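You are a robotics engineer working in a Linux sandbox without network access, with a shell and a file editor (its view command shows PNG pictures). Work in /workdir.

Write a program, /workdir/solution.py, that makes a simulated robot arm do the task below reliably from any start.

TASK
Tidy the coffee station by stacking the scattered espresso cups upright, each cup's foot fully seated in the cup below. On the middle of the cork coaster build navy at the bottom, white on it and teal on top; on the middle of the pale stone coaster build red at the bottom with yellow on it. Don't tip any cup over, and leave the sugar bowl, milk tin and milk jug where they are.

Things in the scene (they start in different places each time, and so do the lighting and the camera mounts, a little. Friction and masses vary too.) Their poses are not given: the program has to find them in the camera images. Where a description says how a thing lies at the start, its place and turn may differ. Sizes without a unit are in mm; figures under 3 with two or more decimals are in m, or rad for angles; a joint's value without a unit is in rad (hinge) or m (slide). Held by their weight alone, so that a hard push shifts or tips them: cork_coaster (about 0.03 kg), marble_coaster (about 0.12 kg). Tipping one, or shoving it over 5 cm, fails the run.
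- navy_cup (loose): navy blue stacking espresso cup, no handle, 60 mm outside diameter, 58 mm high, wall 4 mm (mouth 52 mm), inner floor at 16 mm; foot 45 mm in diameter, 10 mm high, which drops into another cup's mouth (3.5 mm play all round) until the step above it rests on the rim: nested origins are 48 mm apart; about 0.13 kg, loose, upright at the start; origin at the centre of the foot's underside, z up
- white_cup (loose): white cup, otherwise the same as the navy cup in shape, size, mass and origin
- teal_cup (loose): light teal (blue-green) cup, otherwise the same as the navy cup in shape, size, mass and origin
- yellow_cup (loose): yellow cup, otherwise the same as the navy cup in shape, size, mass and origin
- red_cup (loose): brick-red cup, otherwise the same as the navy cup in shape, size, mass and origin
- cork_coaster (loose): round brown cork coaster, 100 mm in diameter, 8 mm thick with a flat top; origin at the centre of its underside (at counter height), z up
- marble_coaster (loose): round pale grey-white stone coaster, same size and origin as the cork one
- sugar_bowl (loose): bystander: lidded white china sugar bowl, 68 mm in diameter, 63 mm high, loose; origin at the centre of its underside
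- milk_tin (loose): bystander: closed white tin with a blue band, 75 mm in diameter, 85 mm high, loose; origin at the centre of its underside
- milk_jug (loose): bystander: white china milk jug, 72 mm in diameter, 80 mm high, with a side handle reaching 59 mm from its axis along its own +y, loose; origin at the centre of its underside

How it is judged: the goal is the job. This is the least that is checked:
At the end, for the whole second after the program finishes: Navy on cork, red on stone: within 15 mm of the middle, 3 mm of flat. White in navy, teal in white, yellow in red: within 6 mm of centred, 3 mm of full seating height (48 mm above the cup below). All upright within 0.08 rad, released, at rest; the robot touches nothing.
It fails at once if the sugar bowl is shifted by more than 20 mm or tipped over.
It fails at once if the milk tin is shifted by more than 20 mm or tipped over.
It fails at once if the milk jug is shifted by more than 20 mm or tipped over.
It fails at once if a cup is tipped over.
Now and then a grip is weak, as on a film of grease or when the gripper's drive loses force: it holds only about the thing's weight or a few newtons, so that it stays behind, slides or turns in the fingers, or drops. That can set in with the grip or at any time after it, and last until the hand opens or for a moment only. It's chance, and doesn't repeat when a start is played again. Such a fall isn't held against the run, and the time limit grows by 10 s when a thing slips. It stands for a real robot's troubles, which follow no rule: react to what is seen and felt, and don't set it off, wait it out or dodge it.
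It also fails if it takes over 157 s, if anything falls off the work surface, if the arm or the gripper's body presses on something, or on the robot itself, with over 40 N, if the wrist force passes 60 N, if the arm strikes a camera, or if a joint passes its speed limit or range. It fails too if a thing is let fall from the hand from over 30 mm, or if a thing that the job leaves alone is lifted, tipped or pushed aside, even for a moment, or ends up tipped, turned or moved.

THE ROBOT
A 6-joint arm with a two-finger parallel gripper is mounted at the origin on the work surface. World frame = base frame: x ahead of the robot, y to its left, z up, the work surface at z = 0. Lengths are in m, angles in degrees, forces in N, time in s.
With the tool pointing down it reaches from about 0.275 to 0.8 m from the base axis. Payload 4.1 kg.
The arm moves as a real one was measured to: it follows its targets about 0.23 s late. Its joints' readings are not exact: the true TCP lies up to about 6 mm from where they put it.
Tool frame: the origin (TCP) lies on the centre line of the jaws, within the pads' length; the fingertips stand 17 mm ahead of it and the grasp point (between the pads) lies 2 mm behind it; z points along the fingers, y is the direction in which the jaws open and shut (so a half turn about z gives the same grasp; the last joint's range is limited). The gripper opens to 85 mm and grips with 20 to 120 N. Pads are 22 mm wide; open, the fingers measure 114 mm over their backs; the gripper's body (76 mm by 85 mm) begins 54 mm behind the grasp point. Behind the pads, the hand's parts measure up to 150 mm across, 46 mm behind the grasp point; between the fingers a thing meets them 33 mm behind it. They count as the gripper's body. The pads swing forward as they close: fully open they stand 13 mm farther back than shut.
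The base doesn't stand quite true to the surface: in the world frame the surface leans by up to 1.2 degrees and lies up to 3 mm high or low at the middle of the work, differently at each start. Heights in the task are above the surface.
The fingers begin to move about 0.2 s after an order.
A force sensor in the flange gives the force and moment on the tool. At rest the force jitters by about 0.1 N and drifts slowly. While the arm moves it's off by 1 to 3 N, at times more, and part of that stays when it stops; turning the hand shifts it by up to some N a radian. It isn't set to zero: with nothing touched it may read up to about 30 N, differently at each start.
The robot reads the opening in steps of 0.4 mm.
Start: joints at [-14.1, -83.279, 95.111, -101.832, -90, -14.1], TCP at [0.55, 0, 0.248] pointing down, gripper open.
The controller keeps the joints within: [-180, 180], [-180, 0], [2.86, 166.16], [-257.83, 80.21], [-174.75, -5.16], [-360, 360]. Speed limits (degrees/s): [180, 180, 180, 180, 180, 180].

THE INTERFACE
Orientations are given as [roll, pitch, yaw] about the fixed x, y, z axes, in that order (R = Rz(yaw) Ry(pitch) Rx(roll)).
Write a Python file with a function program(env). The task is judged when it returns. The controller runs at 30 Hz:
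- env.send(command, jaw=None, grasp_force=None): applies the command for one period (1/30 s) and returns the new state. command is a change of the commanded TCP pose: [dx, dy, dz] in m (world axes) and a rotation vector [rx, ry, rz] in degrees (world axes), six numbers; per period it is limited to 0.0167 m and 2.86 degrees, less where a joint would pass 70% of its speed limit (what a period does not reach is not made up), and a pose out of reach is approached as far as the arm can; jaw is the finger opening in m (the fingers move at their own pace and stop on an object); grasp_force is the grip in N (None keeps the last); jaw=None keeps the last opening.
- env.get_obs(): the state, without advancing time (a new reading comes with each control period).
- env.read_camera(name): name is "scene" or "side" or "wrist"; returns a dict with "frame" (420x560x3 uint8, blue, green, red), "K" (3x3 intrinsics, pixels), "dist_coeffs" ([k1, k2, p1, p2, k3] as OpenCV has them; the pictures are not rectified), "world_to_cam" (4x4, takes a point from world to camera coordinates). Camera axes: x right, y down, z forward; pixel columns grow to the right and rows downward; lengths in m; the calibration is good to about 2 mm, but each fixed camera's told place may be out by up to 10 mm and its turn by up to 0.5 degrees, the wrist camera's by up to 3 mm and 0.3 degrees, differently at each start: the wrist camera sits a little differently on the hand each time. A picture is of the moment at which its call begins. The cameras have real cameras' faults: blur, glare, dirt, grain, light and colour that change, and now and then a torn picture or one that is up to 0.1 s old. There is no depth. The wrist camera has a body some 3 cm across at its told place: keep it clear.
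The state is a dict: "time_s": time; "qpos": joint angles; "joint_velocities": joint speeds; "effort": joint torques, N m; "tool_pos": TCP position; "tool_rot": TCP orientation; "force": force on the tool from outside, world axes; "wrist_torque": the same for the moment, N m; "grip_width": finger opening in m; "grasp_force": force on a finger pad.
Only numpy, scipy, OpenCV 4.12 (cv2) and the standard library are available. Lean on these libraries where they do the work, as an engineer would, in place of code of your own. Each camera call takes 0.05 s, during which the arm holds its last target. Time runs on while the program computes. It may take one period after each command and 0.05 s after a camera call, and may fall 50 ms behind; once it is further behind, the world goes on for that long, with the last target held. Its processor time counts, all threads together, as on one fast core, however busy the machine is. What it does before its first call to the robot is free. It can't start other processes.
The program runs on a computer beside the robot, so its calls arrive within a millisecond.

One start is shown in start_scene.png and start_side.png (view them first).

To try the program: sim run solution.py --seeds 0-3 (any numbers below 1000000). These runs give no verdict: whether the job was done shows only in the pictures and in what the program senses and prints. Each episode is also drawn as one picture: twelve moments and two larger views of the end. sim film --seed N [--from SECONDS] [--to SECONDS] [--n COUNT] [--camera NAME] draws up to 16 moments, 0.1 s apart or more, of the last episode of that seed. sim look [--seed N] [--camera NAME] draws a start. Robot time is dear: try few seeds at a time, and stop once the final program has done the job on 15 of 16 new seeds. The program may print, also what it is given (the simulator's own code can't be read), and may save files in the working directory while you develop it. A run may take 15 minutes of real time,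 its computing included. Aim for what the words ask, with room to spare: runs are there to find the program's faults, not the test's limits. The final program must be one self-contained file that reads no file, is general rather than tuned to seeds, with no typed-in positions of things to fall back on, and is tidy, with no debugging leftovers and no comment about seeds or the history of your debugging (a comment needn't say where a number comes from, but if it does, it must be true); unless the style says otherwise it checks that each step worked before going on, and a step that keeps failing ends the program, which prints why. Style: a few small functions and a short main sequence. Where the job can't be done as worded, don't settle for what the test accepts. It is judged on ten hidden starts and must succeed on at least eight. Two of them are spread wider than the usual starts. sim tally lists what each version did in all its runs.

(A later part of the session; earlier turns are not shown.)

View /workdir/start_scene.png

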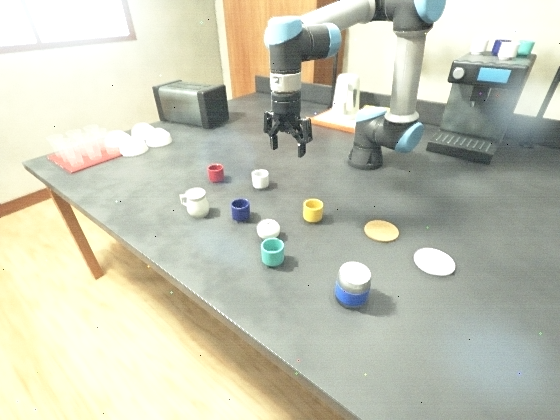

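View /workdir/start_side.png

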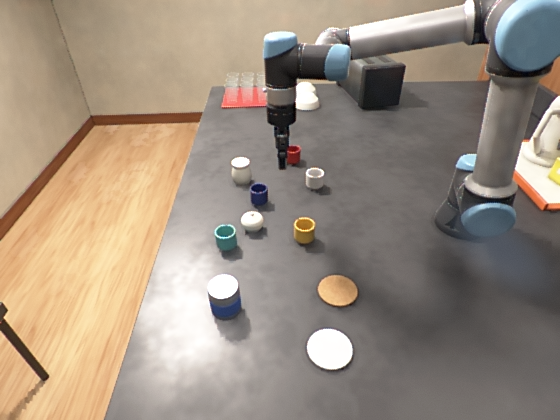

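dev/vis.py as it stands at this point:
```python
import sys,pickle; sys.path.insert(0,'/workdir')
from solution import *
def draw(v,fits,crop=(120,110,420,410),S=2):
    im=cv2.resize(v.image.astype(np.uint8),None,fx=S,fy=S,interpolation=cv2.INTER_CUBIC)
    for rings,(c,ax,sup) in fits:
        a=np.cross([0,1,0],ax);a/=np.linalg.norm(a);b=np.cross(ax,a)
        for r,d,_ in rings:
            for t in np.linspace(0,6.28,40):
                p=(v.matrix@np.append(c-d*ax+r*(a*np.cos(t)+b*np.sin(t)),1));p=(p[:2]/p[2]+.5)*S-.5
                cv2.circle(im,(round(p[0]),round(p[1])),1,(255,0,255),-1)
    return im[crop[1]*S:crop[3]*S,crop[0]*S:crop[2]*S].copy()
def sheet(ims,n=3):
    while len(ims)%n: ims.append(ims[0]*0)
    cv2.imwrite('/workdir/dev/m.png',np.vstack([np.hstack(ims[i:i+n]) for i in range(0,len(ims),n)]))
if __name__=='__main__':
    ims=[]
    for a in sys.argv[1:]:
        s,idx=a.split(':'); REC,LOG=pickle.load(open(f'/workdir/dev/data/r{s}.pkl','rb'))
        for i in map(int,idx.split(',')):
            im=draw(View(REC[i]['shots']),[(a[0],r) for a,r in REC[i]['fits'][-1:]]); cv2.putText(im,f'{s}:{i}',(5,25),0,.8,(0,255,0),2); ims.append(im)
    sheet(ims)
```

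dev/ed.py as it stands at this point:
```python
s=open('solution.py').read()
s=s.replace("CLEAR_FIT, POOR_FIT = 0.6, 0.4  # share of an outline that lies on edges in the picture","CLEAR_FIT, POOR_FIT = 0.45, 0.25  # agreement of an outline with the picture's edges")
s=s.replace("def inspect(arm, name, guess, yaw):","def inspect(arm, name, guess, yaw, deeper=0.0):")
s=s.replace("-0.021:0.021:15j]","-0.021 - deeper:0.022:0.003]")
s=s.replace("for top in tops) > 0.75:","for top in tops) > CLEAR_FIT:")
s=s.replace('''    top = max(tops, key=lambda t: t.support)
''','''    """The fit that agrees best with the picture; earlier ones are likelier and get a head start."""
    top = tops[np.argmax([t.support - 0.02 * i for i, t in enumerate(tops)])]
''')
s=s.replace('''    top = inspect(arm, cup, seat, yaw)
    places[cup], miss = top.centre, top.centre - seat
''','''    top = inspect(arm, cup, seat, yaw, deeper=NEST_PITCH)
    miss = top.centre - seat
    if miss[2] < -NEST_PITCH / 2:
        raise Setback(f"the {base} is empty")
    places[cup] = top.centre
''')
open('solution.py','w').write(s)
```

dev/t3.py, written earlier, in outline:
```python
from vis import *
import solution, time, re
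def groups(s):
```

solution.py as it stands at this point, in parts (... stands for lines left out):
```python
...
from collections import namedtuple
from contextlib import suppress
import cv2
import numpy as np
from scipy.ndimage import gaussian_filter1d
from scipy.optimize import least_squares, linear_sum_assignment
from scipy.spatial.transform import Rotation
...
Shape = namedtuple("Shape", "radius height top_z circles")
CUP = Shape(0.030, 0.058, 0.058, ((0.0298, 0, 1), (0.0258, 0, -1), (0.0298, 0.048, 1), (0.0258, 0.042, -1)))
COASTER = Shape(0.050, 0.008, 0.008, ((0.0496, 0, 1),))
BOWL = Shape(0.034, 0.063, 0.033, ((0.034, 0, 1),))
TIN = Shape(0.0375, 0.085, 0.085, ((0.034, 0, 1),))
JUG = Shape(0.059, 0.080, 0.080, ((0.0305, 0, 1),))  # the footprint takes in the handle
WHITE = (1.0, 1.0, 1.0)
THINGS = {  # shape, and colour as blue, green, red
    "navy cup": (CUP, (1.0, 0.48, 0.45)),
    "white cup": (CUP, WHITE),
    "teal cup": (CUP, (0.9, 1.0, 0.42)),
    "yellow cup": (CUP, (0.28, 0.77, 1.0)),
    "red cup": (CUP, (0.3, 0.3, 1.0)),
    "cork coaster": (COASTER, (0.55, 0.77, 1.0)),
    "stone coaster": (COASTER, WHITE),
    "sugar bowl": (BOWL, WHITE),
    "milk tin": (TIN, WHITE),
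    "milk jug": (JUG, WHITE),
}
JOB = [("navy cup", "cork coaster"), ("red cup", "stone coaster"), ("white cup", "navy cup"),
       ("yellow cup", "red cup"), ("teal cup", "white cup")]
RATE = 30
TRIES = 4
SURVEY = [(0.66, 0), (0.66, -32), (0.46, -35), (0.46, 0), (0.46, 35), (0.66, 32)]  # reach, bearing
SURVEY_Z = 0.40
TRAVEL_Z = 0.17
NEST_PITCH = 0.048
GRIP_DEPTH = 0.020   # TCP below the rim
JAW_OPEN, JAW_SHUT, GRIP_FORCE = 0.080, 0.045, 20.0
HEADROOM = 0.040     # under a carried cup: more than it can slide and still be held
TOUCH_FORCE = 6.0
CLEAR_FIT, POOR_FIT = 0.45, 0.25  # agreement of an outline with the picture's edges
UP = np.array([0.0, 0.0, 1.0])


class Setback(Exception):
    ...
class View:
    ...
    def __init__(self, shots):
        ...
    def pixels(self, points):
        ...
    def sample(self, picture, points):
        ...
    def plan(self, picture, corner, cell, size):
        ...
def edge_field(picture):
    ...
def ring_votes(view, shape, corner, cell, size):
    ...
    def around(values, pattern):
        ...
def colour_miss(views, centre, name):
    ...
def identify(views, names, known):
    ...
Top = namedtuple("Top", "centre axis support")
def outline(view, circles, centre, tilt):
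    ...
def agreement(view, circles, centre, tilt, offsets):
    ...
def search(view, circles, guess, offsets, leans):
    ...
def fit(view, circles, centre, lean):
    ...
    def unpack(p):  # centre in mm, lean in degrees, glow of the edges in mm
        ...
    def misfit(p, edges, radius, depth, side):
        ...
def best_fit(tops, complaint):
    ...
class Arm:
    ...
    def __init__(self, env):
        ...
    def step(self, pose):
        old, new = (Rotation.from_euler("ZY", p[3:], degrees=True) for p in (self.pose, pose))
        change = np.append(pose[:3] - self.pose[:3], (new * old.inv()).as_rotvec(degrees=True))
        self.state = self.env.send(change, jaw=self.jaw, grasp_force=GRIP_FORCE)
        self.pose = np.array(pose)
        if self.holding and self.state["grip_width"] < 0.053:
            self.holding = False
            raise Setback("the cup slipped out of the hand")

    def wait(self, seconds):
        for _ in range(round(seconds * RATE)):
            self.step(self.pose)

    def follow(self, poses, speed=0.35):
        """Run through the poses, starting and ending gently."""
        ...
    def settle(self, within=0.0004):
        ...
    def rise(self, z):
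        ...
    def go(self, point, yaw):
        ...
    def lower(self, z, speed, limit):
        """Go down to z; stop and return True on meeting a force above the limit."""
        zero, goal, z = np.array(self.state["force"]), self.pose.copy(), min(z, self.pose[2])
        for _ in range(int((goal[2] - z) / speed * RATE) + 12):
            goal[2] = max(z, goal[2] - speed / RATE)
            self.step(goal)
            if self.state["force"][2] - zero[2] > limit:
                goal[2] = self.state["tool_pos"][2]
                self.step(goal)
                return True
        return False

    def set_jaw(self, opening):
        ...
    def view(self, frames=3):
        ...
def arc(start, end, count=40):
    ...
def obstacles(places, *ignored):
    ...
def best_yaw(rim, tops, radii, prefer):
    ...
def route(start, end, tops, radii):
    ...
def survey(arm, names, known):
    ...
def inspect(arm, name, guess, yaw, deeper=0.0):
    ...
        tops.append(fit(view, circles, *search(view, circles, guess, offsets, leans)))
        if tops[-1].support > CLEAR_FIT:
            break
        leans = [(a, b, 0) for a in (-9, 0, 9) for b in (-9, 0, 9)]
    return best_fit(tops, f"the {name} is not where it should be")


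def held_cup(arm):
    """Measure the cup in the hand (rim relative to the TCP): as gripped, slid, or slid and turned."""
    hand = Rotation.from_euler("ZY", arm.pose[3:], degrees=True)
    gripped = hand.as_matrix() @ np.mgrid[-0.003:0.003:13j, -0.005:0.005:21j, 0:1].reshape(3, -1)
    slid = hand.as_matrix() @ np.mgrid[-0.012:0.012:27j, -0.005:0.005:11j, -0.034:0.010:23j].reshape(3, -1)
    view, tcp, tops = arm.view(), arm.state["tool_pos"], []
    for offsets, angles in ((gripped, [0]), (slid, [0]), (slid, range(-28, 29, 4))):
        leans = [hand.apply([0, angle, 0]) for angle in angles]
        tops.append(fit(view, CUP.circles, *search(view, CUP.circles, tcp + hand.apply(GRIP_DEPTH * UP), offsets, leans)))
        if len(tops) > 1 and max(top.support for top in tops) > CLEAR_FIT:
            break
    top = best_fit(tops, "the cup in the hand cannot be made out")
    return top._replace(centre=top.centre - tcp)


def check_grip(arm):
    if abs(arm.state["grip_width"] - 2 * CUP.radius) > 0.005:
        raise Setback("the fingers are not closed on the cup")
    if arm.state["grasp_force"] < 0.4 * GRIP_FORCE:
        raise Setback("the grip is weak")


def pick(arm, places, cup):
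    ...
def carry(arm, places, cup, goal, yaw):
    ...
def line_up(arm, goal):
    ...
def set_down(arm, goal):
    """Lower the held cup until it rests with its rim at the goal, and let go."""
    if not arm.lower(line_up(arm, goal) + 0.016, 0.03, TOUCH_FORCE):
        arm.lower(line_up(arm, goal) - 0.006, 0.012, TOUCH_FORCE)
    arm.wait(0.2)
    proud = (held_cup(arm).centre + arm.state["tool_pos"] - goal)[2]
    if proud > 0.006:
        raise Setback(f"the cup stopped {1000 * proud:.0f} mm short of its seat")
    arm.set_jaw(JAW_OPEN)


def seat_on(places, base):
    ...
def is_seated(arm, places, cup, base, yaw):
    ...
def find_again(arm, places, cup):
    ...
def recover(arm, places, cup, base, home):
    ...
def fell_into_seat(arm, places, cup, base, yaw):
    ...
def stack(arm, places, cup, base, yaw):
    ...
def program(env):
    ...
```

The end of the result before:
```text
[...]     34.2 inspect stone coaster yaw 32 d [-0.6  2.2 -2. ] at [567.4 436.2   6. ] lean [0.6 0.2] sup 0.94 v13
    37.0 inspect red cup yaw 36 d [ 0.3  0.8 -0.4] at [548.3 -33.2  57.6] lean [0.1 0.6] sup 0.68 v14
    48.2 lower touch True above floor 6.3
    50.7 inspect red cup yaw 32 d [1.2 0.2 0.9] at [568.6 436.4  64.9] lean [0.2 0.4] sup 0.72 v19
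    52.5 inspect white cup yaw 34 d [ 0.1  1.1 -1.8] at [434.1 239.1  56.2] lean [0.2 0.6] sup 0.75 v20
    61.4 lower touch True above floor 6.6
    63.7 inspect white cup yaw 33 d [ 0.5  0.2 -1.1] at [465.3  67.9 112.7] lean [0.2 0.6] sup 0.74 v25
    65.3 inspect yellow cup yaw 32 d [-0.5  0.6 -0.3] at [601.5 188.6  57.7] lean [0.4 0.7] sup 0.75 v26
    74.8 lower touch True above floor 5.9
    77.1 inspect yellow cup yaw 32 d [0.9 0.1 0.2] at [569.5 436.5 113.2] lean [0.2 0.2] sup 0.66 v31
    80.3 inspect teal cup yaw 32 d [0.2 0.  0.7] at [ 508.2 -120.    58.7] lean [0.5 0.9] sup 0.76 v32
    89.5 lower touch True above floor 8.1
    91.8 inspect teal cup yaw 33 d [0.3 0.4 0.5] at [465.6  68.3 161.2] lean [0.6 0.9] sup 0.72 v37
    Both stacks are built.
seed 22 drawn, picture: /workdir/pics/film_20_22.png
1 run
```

```bash
cd /workdir; python3 dev/vis.py 21:9,19,34,35,38,42; python3 - <<'E'
import pickle,numpy as np
np.set_printoptions(precision=2,suppress=True,linewidth=170)
def sh(s,a,b,k=1):
    R,L=pickle.load(open(f'dev/data/r{s}.pkl','rb'))
    print(s)
    for r in L[(L[:,0]>a)&(L[:,0]<b)][::k]: print(r[0].round(2),(r[3]*1000).round(1),(r[12]*1000).round(1),r[4:7],(r[7]*1000).round(1),r[8].round(1))
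sh(20,72,74);sh(20,41.3,42);sh(2,20.7,23,3);sh(21,153.5,156,3)
E
sim film --seed 20 --from 72 --to 73.1 --n 12 --camera side
```

View /workdir/dev/m.png

```text
20
72.01 141.6 141.7 [ 3.27 -4.11  0.06] 60.4 21.9
72.04 141.6 141.7 [ 3.49 -4.28 -0.12] 60.4 21.9
72.08 141.6 141.7 [ 3.45 -4.13 -0.11] 60.4 21.9
72.11 141.6 140.7 [ 3.07 -4.24 -0.15] 60.4 21.9
72.14 141.6 139.7 [ 3.02 -3.97 -0.12] 60.4 21.9
72.18 141.5 138.7 [ 3.38 -3.87 -0.07] 60.4 21.9
72.21 141.3 137.7 [ 2.92 -3.89  0.06] 60.4 21.9
72.24 141.0 136.7 [ 2.45 -3.66  0.37] 60.4 21.9
72.28 140.5 135.7 [ 2.61 -3.82  0.21] 60.4 21.9
72.31 139.9 134.7 [ 2.84 -3.62  0.19] 60.4 21.9
72.34 139.3 133.7 [ 3.07 -3.45  0.43] 60.4 21.9
72.38 138.5 132.7 [ 2.68 -3.63  0.69] 60.4 21.9
72.41 137.7 131.7 [ 2.85 -3.23  0.07] 60.4 21.9
72.44 136.8 130.7 [ 2.86 -3.14  0.35] 60.4 21.9
72.47 136.0 129.7 [ 2.94 -3.1   0.19] 60.4 21.9
72.51 135.1 128.7 [ 2.78 -3.38  0.15] 60.4 21.9
72.54 134.1 127.7 [ 2.5  -3.25 -0.02] 60.4 21.9
72.58 133.2 126.7 [ 2.89 -3.52  1.2 ] 64.0 0.0
72.61 132.3 125.7 [ 3.32 -3.63  0.92] 66.0 0.0
72.64 131.3 124.7 [ 3.39 -3.91  1.3 ] 66.0 0.0
72.68 130.4 123.7 [ 3.34 -3.39  1.78] 66.0 0.0
72.71 129.4 122.7 [ 3.05 -3.34  1.71] 66.0 0.0
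72.74 128.4 121.7 [ 2.8  -3.42  2.13] 66.0 0.0
72.78 127.4 120.7 [ 3.07 -3.12  1.61] 62.4 0.0
72.81 126.4 119.7 [ 3.11 -3.59  1.93] 57.7 0.0
72.84 125.8 118.7 [  5.28 -11.69  31.03] 52.9 15.0
72.88 126.2 118.7 [  4.76 -15.41  46.78] 48.2 22.9
72.91 126.4 118.7 [  5.25 -15.3   47.79] 45.4 23.2
72.94 126.1 118.7 [  5.18 -16.52  53.38] 45.4 26.2
72.97 125.9 118.7 [  5.36 -17.36  58.15] 45.4 28.6
73.01 125.7 118.7 [  5.21 -17.64  62.27] 45.4 30.4
73.01 125.7 118.7 [  5.21 -17.64  62.27] 45.4 30.4
20
41.31 48.0 45.3 [ 2.66 -3.78  0.39] 58.9 21.7
41.34 47.5 44.9 [ 2.49 -3.41  0.38] 58.9 21.7
41.38 47.1 44.5 [ 2.63 -2.9   0.36] 58.9 21.7
41.41 46.7 44.1 [ 2.93 -3.22  0.18] 58.9 21.7
41.44 46.3 43.7 [ 2.82 -3.42  0.55] 58.9 21.7
41.48 45.9 43.3 [ 3.14 -3.2   0.16] 58.9 21.7
41.51 45.6 42.9 [ 2.81 -3.08  0.39] 58.9 21.7
41.54 45.2 42.5 [ 2.76 -3.13  0.4 ] 58.9 21.7
41.58 44.7 42.1 [ 2.96 -3.35  0.21] 58.9 21.7
41.61 44.4 41.7 [ 3.1  -3.09  0.32] 58.9 21.7
41.64 44.0 41.3 [ 2.8  -3.26  0.15] 58.9 21.7
41.68 43.7 40.9 [-0.4  -5.83 12.22] 58.9 22.5
41.71 43.6 43.7 [-2.24 -6.7  17.5 ] 58.9 23.0
41.74 43.6 43.7 [-3.65 -7.73 22.39] 58.9 23.4
41.78 43.6 43.7 [-3.11 -7.45 20.01] 58.9 23.2
41.81 43.6 43.7 [-2.27 -7.09 16.87] 58.9 22.9
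41.84 43.7 43.7 [-1.44 -6.42 13.93] 58.9 22.7
41.88 43.7 43.7 [-0.48 -5.95 11.75] 58.9 22.5
41.91 43.8 43.7 [ 0.25 -5.68  9.68] 58.9 22.3
2
20.73 44.9 40.9 [-0.44 -0.25 -8.81] 80.2 0.0
20.83 42.7 40.9 [-0.35 -0.37 -8.53] 80.2 0.0
20.93 41.7 40.9 [ 0.09 -0.08 -8.33] 80.2 0.0
21.03 41.3 40.9 [ 0.09  0.18 -8.46] 80.2 0.0
21.13 41.1 40.9 [-0.12  0.03 -8.39] 80.2 0.0
21.23 41.0 40.9 [-0.16  0.25 -8.44] 67.5 0.0
21.33 41.2 40.9 [-0.12 -0.01 -6.09] 60.4 21.8
21.43 41.2 40.9 [-0.1   0.02 -6.17] 60.4 21.8
21.53 41.1 44.9 [-0.12 -0.37 -8.92] 58.5 8.1
21.63 42.1 62.4 [-0.24 -0.34 -9.95] 58.5 7.0
21.73 49.2 82.3 [-0.41 -0.29 -9.31] 58.5 5.4
21.83 62.5 90.9 [ 0.65 -1.54 -9.67] 58.5 3.4
21.93 75.9 90.9 [ 0.18 -0.87 -8.39] 58.1 3.9
22.03 84.0 90.9 [ 0.15 -0.62 -8.08] 45.4 0.0
22.13 87.9 90.9 [-0.02 -0.28 -7.87] 45.0 0.0
22.23 89.6 90.9 [-0.01 -0.2  -8.53] 48.6 0.0
22.33 90.4 90.9 [ 0.13 -0.21 -8.66] 62.8 0.0
22.43 90.7 90.9 [-0.05 -0.57 -8.77] 77.0 0.0
22.53 90.9 90.9 [-0.06 -0.68 -9.01] 80.2 0.0
22.63 90.9 90.9 [-0.18 -0.46 -8.93] 80.2 0.0
22.73 90.9 94.7 [-0.21 -0.5  -8.86] 80.2 0.0
22.83 92.1 105.7 [-0.71 -0.26 -9.63] 80.2 0.0
22.93 97.0 122.7 [-0.09 -0.81 -9.59] 80.2 0.0
21
153.53 48.1 46.8 [-4.39  4.67  0.04] 80.2 0.0
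153.63 47.3 46.8 [-4.36  4.82 -0.16] 80.2 0.0
153.73 47.0 46.8 [-4.57  4.75 -0.14] 80.2 0.0
153.83 46.9 46.8 [-4.75  4.65  0.01] 80.2 0.0
153.93 46.8 46.8 [-4.42  4.63  0.12] 67.5 0.0
154.03 47.0 46.8 [-4.14  4.72  2.25] 58.5 22.3
154.13 47.0 46.8 [-4.27  4.58  2.05] 58.5 22.2
154.23 47.0 50.7 [-4.18  4.22  0.82] 58.1 29.9
154.33 47.9 68.2 [-4.75  5.15 -2.56] 58.5 11.4
154.43 54.9 88.1 [-5.13  4.48 -2.67] 58.1 8.9
154.53 68.2 96.8 [-3.85  3.73 -0.85] 58.1 5.6
154.63 81.7 96.8 [-3.94  3.66  0.21] 55.7 0.0
154.73 89.8 96.8 [-4.6   3.05 -0.1 ] 45.0 0.0
154.83 93.7 96.8 [-4.5   4.33 -0.89] 45.0 0.0
154.93 95.4 96.8 [-4.62  4.21 -0.81] 53.3 0.0
155.03 96.2 96.8 [-4.96  4.47 -0.93] 67.5 0.0
155.13 96.6 96.8 [-4.67  4.23 -0.82] 79.8 0.0
155.23 96.7 96.8 [-4.55  4.51 -0.73] 80.2 0.0
155.33 96.7 97.2 [-4.52  4.53 -0.73] 80.2 0.0
155.43 96.9 104.1 [-4.49  4.45 -0.89] 80.2 0.0
155.53 99.3 118.5 [-4.68  4.86 -1.51] 80.2 0.0
155.63 106.4 138.7 [-5.26  5.23 -1.36] 80.2 0.0
155.73 119.3 162.6 [-4.92  4.75 -2.05] 80.2 0.0
155.83 137.2 187.4 [-3.5   4.2  -1.84] 80.2 0.0
155.93 158.7 210.3 [-3.83  4.95 -2.74] 80.2 0.0
picture: /workdir/pics/part_0_20.png
```

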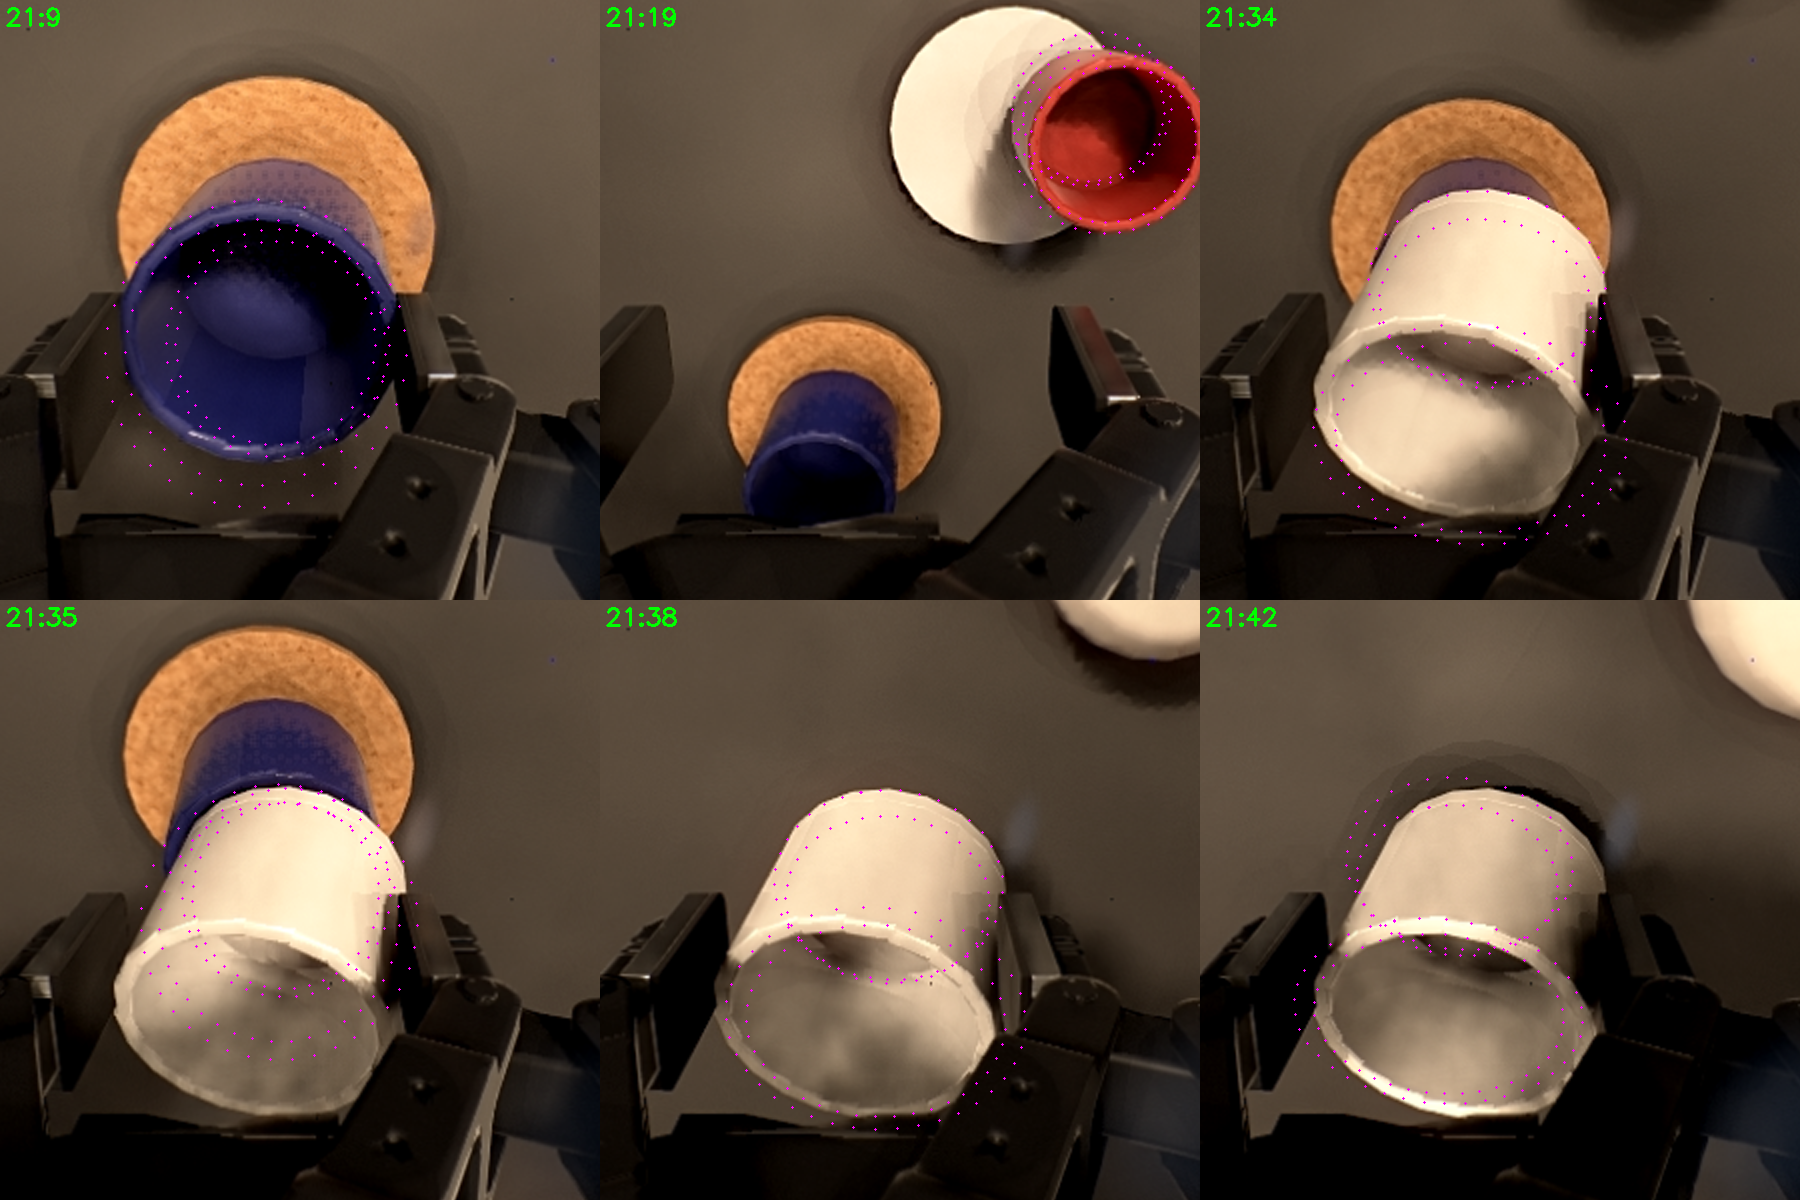

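```bash
cd /workdir; cat > dev/ed.py <<'E'
s=open('solution.py').read()
a=s.index('def held_cup('); b=s.index('def check_grip(')
s=s[:a]+'''def held_cup(arm):
    """Measure the cup in the hand (rim relative to the TCP): as gripped, slid, or slid and turned."""
    hand = Rotation.from_euler("ZY", arm.pose[3:], degrees=True)
    view, tcp, tops = arm.view(), arm.state["tool_pos"], []
    for grid, angles in ((np.mgrid[-3:3:13j, -5:5:21j, 0:1], [0]),
                         (np.mgrid[-10:10:25j, -5:5:11j, -42:10:27j], [0]),
                         (np.mgrid[-26:26:45j, -5:5:9j, -42:10:21j], range(-32, 33, 4))):
        offsets = hand.as_matrix() @ grid.reshape(3, -1) / 1000
        leans = [hand.apply([0, angle, 0]) for angle in angles]
        start = search(view, CUP.circles, tcp + hand.apply(GRIP_DEPTH * UP), offsets, leans)
        tops.append(fit(view, CUP.circles, *start))
        if len(tops) > 1 and max(top.support for top in tops) > CLEAR_FIT:
            break
    top = best_fit(tops, "the cup in the hand cannot be made out")
    return top._replace(centre=top.centre - tcp)


'''+s[b:]
s=s.replace('''        if self.holding and self.state["grip_width"] < 0.053:
            self.holding = False
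            raise''','''        if self.holding and self.state["grip_width"] < 0.056:
            self.jaw, self.holding = JAW_OPEN, False
            self.recoil(0.015)
            raise''')
s=s.replace('''    def wait(self, seconds):''','''    def recoil(self, height):
        """Aim above the hand's actual height, which stops a descent in spite of the arm's lag."""
        self.step(np.array([*self.pose[:2], self.state["tool_pos"][2] + height, *self.pose[3:]]))
        self.wait(0.07)

    def wait(self, seconds):''')
s=s.replace('''                goal[2] = self.state["tool_pos"][2]
                self.step(goal)
''','''                goal[2] = self.state["tool_pos"][2]
                self.recoil(0.15 * speed)
                self.step(goal)
''')
s=s.replace("0.080, 0.045, 20.0","0.080, 0.053, 20.0").replace("+ 0.016, 0.03, TOUCH","+ 0.016, 0.025, TOUCH")
open('solution.py','w').write(s)
E
python3 dev/ed.py; cd dev; cat > t6.py <<'E'
from t3 import *
class A:
    def __init__(s,r,L):
        s.r=r;s.state=r['obs'];s.pose=L[np.searchsorted(L[:,0],r['t'])-1,10:15]
    def view(s): s.v=View(s.r['shots']);return s.v
REC,L=pickle.load(open('data/r21.pkl','rb'));ims=[]
for i in (8,9,10,11,34,35,36,38,42):
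    a=A(REC[i],L);t=time.process_time()
    try: f=held_cup(a)
    except Setback: print(i,'no');continue
    T=Rotation.from_euler('ZY',a.pose[3:],degrees=True).inv()
    print(i,a.pose[3:],T.apply(f.centre)*1000,np.degrees(T.apply(f.axis)[:2]),f.support,time.process_time()-t)
    if i in(9,10,11,34,35,42): ims.append(draw(a.v,[(CUP.circles,f._replace(centre=f.centre+a.state['tool_pos']))]))
sheet(ims)
E
python3 t6.py
```

View /workdir/dev/m.png

```text
8 [32.6  0. ] [ 3.5 -0.1 20.4] [1.5 0.2] 0.42637306 0.8933034
9 [30.2  0. ] [  1.2   0.9 -13.7] [1.4 1.2] 0.3108105 1.130442626
10 [30.2  0. ] [ 3.  -0.1 -6.9] [2.  0.2] 0.43391857 1.0994158000000005
11 [30.2  0. ] [ 2.7 -0.  -8.4] [ 2.2 -0. ] 0.41284528 1.0211453099999996
34 [30.2  0. ] [ 23.2  -2.3 -14.8] [23.5 -2.2] 0.322795 1.0474977
35 no
36 [30.2 13.4] [  8.4  -4.9 -22. ] [-13.4  -1.4] 0.26965523 1.1461400699999995
38 [-12.2   0. ] [-11.9  -3.9   4.5] [-11.9   0.6] 0.3559177 1.0488848500000003
42 [-12.2  18.5] [-10.9   4.1   4.8] [-17.7  -1.6] 0.30197778 1.1425332200000007
```

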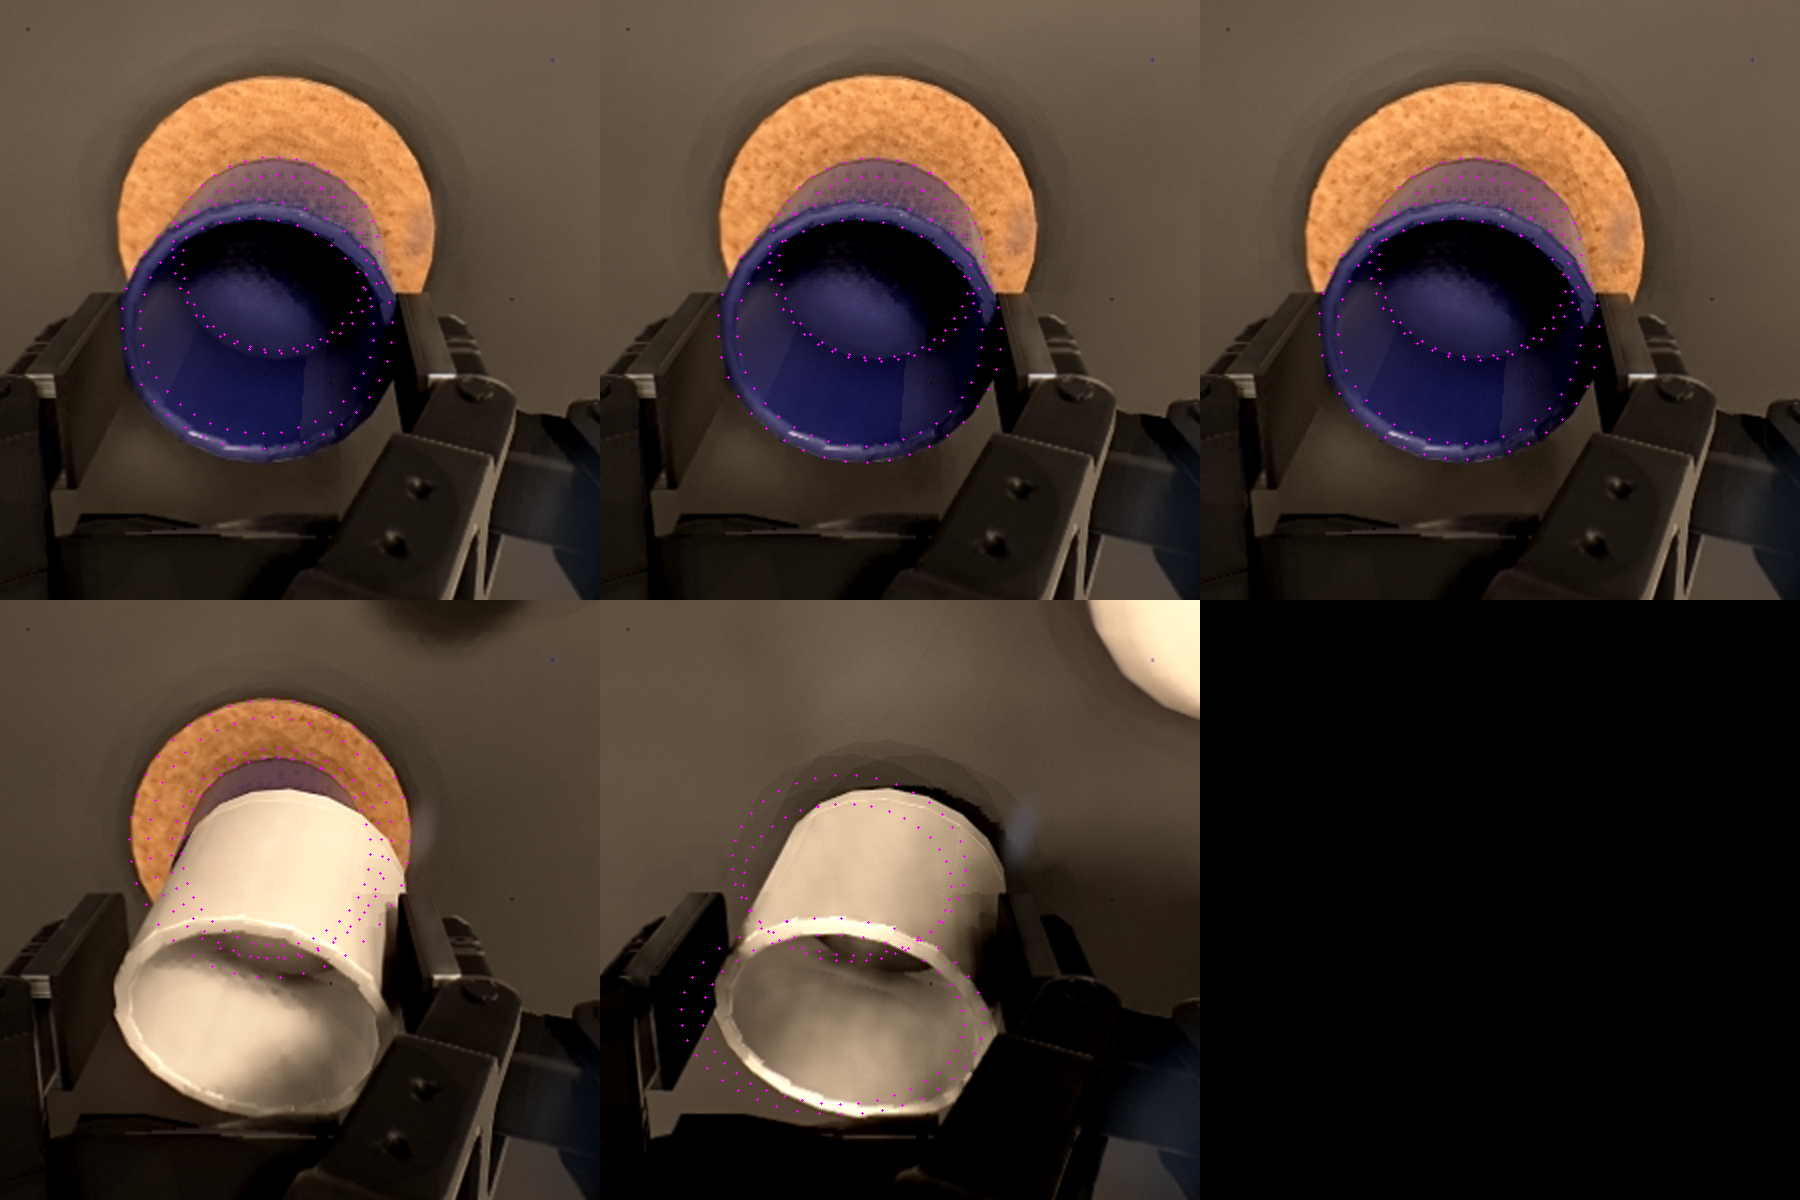

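```bash
cd /workdir/dev; cat > t7.py <<'E'
from t3 import *
for s in (21,0,2,6,7,20,22):
    _,L=pickle.load(open(f'data/r{s}.pkl','rb'))
    for g in groups(s):
        o=[]
        for i,r in g[:5]:
            v=View(r['shots']);tcp=r['obs']['tool_pos'];p=L[np.searchsorted(L[:,0],r['t'])-1,10:15];H=Rotation.from_euler('ZY',p[3:],degrees=True)
            fs=[fit(v,CUP.circles,*search(v,CUP.circles,tcp+H.apply(UP*.02),H.as_matrix()@gr.reshape(3,-1)/1000,[H.apply([0,p[4],0])])) for gr in (np.mgrid[-4:4:17j, -5:5:21j, 0:1],np.mgrid[-10:10:25j, -5:5:11j, -42:10:27j])]
            o.append(' '.join('%.2f/%3.0f/%2.0f'%(f.support,H.inv().apply(f.centre-tcp)[2]*1000,np.degrees(np.arccos(H.inv().apply(f.axis)[2]))) for f in fs))
        print(s,g[0][0],' | '.join(o))
E
python3 t7.py
```

```text
21 8 0.43/ 20/ 2 0.43/ 20/ 2 | 0.17/ 22/ 1 0.31/-14/ 2 | 0.23/ 27/ 2 0.43/ -7/ 2 | 0.18/ 22/ 1 0.41/ -8/ 2
21 15 0.63/ 20/ 1 0.63/ 20/ 1 | 0.62/ 21/ 1 0.62/ 21/ 1
21 21 0.61/ 18/ 1 0.61/ 18/ 1 | 0.63/ 19/ 1 0.62/ 19/ 1 | 0.65/ 19/ 1 0.65/ 19/ 1 | 0.64/ 19/ 1 0.64/ 19/ 1
21 27 0.62/ 20/ 1 0.62/ 20/ 1 | 0.63/ 20/ 1 0.63/ 20/ 1 | 0.61/ 20/ 1 0.61/ 20/ 1 | 0.60/ 20/ 1 0.60/ 20/ 1
21 33 0.63/ 20/ 1 0.63/ 20/ 1 | 0.26/ 14/ 0 0.16/-18/ 2 | 0.25/ 20/ 1 0.16/-22/ 2 | 0.24/ 21/ 2 0.23/-19/ 1 | 0.23/ 17/ 2 0.20/-16/ 1
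21 45 0.65/ 20/ 1 0.65/ 20/ 1 | 0.63/ 22/ 1 0.63/ 22/ 1 | 0.63/ 22/ 1 0.63/ 22/ 1 | 0.64/ 21/ 1 0.64/ 21/ 1
21 51 0.67/ 19/ 1 0.66/ 19/ 1 | 0.66/ 20/ 2 0.66/ 20/ 1 | 0.67/ 20/ 1 0.67/ 20/ 1 | 0.64/ 20/ 1 0.64/ 20/ 1
21 57 0.57/ 20/ 2 0.57/ 20/ 2
21 64 0.57/ 20/ 2 0.57/ 20/ 2 | 0.54/ 20/ 2 0.54/ 20/ 2 | 0.57/ 21/ 2 0.57/ 21/ 2
0 8 0.51/ 21/ 0 0.52/ 21/ 0 | 0.43/ 22/ 1 0.43/ 22/ 1 | 0.42/ 22/ 1 0.42/ 21/ 1 | 0.43/ 22/ 0 0.43/ 22/ 0
0 15 0.60/ 19/ 1 0.60/ 19/ 1 | 0.54/ 19/ 1 0.54/ 19/ 1 | 0.46/ 19/ 1 0.46/ 19/ 1 | 0.50/ 20/ 1 0.50/ 20/ 1
0 21 0.54/ 20/ 1 0.54/ 20/ 1 | 0.46/ 21/ 1 0.45/ 21/ 1 | 0.46/ 21/ 1 0.46/ 21/ 1 | 0.46/ 21/ 1 0.46/ 21/ 1 | 0.46/ 21/ 1 0.46/ 21/ 1
0 30 0.67/ 19/ 1 0.67/ 19/ 1 | 0.55/ 19/ 0 0.55/ 19/ 0 | 0.59/ 19/ 0 0.59/ 19/ 0 | 0.54/ 20/ 0 0.54/ 20/ 0
0 36 0.57/ 19/ 1 0.57/ 19/ 1 | 0.56/ 20/ 1 0.56/ 20/ 1 | 0.53/ 20/ 1 0.52/ 20/ 1 | 0.52/ 20/ 0 0.52/ 20/ 0
2 13 0.44/ 20/ 1 0.44/ 20/ 1 | 0.47/ 20/ 1 0.47/ 20/ 1 | 0.41/ 20/ 0 0.41/ 20/ 0 | 0.43/ 20/ 1 0.43/ 20/ 1
2 20 0.54/ 20/ 0 0.54/ 20/ 0 | 0.46/ 20/ 0 0.46/ 20/ 0 | 0.42/ 20/ 0 0.42/ 20/ 0 | 0.40/ 20/ 0 0.40/ 20/ 0
2 26 0.50/ 20/ 1 0.50/ 20/ 1 | 0.64/ 21/ 1 0.64/ 21/ 1 | 0.64/ 21/ 1 0.64/ 21/ 1 | 0.64/ 21/ 1 0.64/ 21/ 1
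2 32 0.66/ 19/ 0 0.66/ 19/ 0 | 0.51/ 20/ 1 0.51/ 20/ 1 | 0.51/ 20/ 0 0.51/ 20/ 0 | 0.48/ 20/ 0 0.48/ 20/ 0
2 38 0.58/ 20/ 1 0.58/ 20/ 1 | 0.57/ 20/ 0 0.57/ 20/ 0 | 0.55/ 21/ 1 0.56/ 21/ 1 | 0.57/ 20/ 0 0.57/ 20/ 0
6 8 0.45/ 21/ 0 0.45/ 21/ 0 | 0.36/ 21/ 1 0.35/ 22/ 1 | 0.29/ 22/ 1 0.29/ 22/ 1 | 0.37/ 21/ 1 0.37/ 21/ 1
6 15 0.42/ 20/ 1 0.42/ 19/ 1 | 0.38/ 20/ 2 0.28/ 13/ 2 | 0.34/ 19/ 1 0.24/  8/ 0 | 0.40/ 21/ 1 0.40/ 21/ 1
6 24 0.59/ 18/ 1 0.59/ 18/ 1 | 0.57/ 19/ 1 0.58/ 19/ 1 | 0.61/ 19/ 1 0.61/ 19/ 1 | 0.52/ 23/ 1 0.61/ 25/ 1
6 30 0.62/ 19/ 1 0.62/ 19/ 1 | 0.51/ 19/ 1 0.51/ 19/ 1 | 0.54/ 20/ 1 0.53/ 19/ 1 | 0.46/ 20/ 1 0.47/ 20/ 1
6 36 0.56/ 19/ 1 0.56/ 19/ 1 | 0.50/ 19/ 1 0.49/ 19/ 1 | 0.49/ 20/ 1 0.49/ 20/ 1 | 0.49/ 20/ 1 0.49/ 20/ 1
7 8 0.37/ 19/ 1 0.37/ 20/ 1 | 0.61/ 20/ 1 0.60/ 20/ 1 | 0.59/ 20/ 1 0.59/ 20/ 1 | 0.59/ 20/ 1 0.59/ 20/ 1
7 15 0.57/ 20/ 0 0.57/ 20/ 0 | 0.55/ 20/ 0 0.55/ 20/ 0 | 0.50/ 20/ 0 0.50/ 21/ 0 | 0.50/ 21/ 0 0.50/ 20/ 0
7 21 0.57/ 21/ 1 0.57/ 21/ 1 | 0.55/ 19/ 1 0.55/ 19/ 1 | 0.56/ 19/ 1 0.56/ 19/ 1 | 0.56/ 19/ 1 0.56/ 19/ 1
7 27 0.57/ 21/ 0 0.57/ 21/ 0 | 0.64/ 20/ 1 0.64/ 20/ 1 | 0.63/ 20/ 1 0.63/ 20/ 1 | 0.61/ 20/ 0 0.61/ 20/ 0
7 33 0.61/ 19/ 0 0.62/ 19/ 0 | 0.58/ 20/ 1 0.58/ 20/ 1 | 0.61/ 20/ 1 0.61/ 20/ 1 | 0.60/ 19/ 0 0.60/ 19/ 0
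20 8 0.60/ 20/ 1 0.60/ 20/ 1
20 12 0.52/ 20/ 1 0.52/ 20/ 1 | 0.43/ 21/ 1 0.45/ 21/ 1 | 0.36/ 21/ 1 0.32/ 25/ 1 | 0.35/ 23/ 1 0.34/ 25/ 1
20 19 0.52/ 21/ 0 0.53/ 21/ 0 | 0.52/ 20/ 1 0.53/ 20/ 1 | 0.44/ 20/ 1 0.37/ 20/ 2 | 0.47/ 20/ 1 0.48/ 20/ 1
20 25 0.55/ 20/ 1 0.56/ 20/ 1 | 0.62/ 21/ 1 0.62/ 21/ 1
22 8 0.45/ 20/ 1 0.45/ 20/ 1 | 0.48/ 22/ 1 0.48/ 22/ 1 | 0.46/ 22/ 1 0.46/ 22/ 1 | 0.45/ 21/ 1 0.45/ 22/ 1
22 15 0.55/ 20/ 1 0.55/ 20/ 1 | 0.63/ 20/ 1 0.63/ 20/ 1 | 0.61/ 20/ 1 0.61/ 20/ 1 | 0.59/ 20/ 1 0.59/ 20/ 1
22 21 0.65/ 21/ 1 0.64/ 21/ 1 | 0.67/ 22/ 1 0.67/ 21/ 1 | 0.64/ 22/ 1 0.64/ 22/ 1 | 0.63/ 22/ 1 0.63/ 22/ 1
22 27 0.63/ 19/ 1 0.64/ 19/ 0 | 0.62/ 19/ 1 0.62/ 19/ 1 | 0.61/ 19/ 1 0.61/ 19/ 1 | 0.58/ 19/ 0 0.58/ 19/ 0
22 33 0.60/ 20/ 1 0.60/ 20/ 1 | 0.59/ 20/ 1 0.59/ 20/ 1 | 0.57/ 21/ 1 0.58/ 21/ 1 | 0.59/ 21/ 1 0.58/ 21/ 1
```

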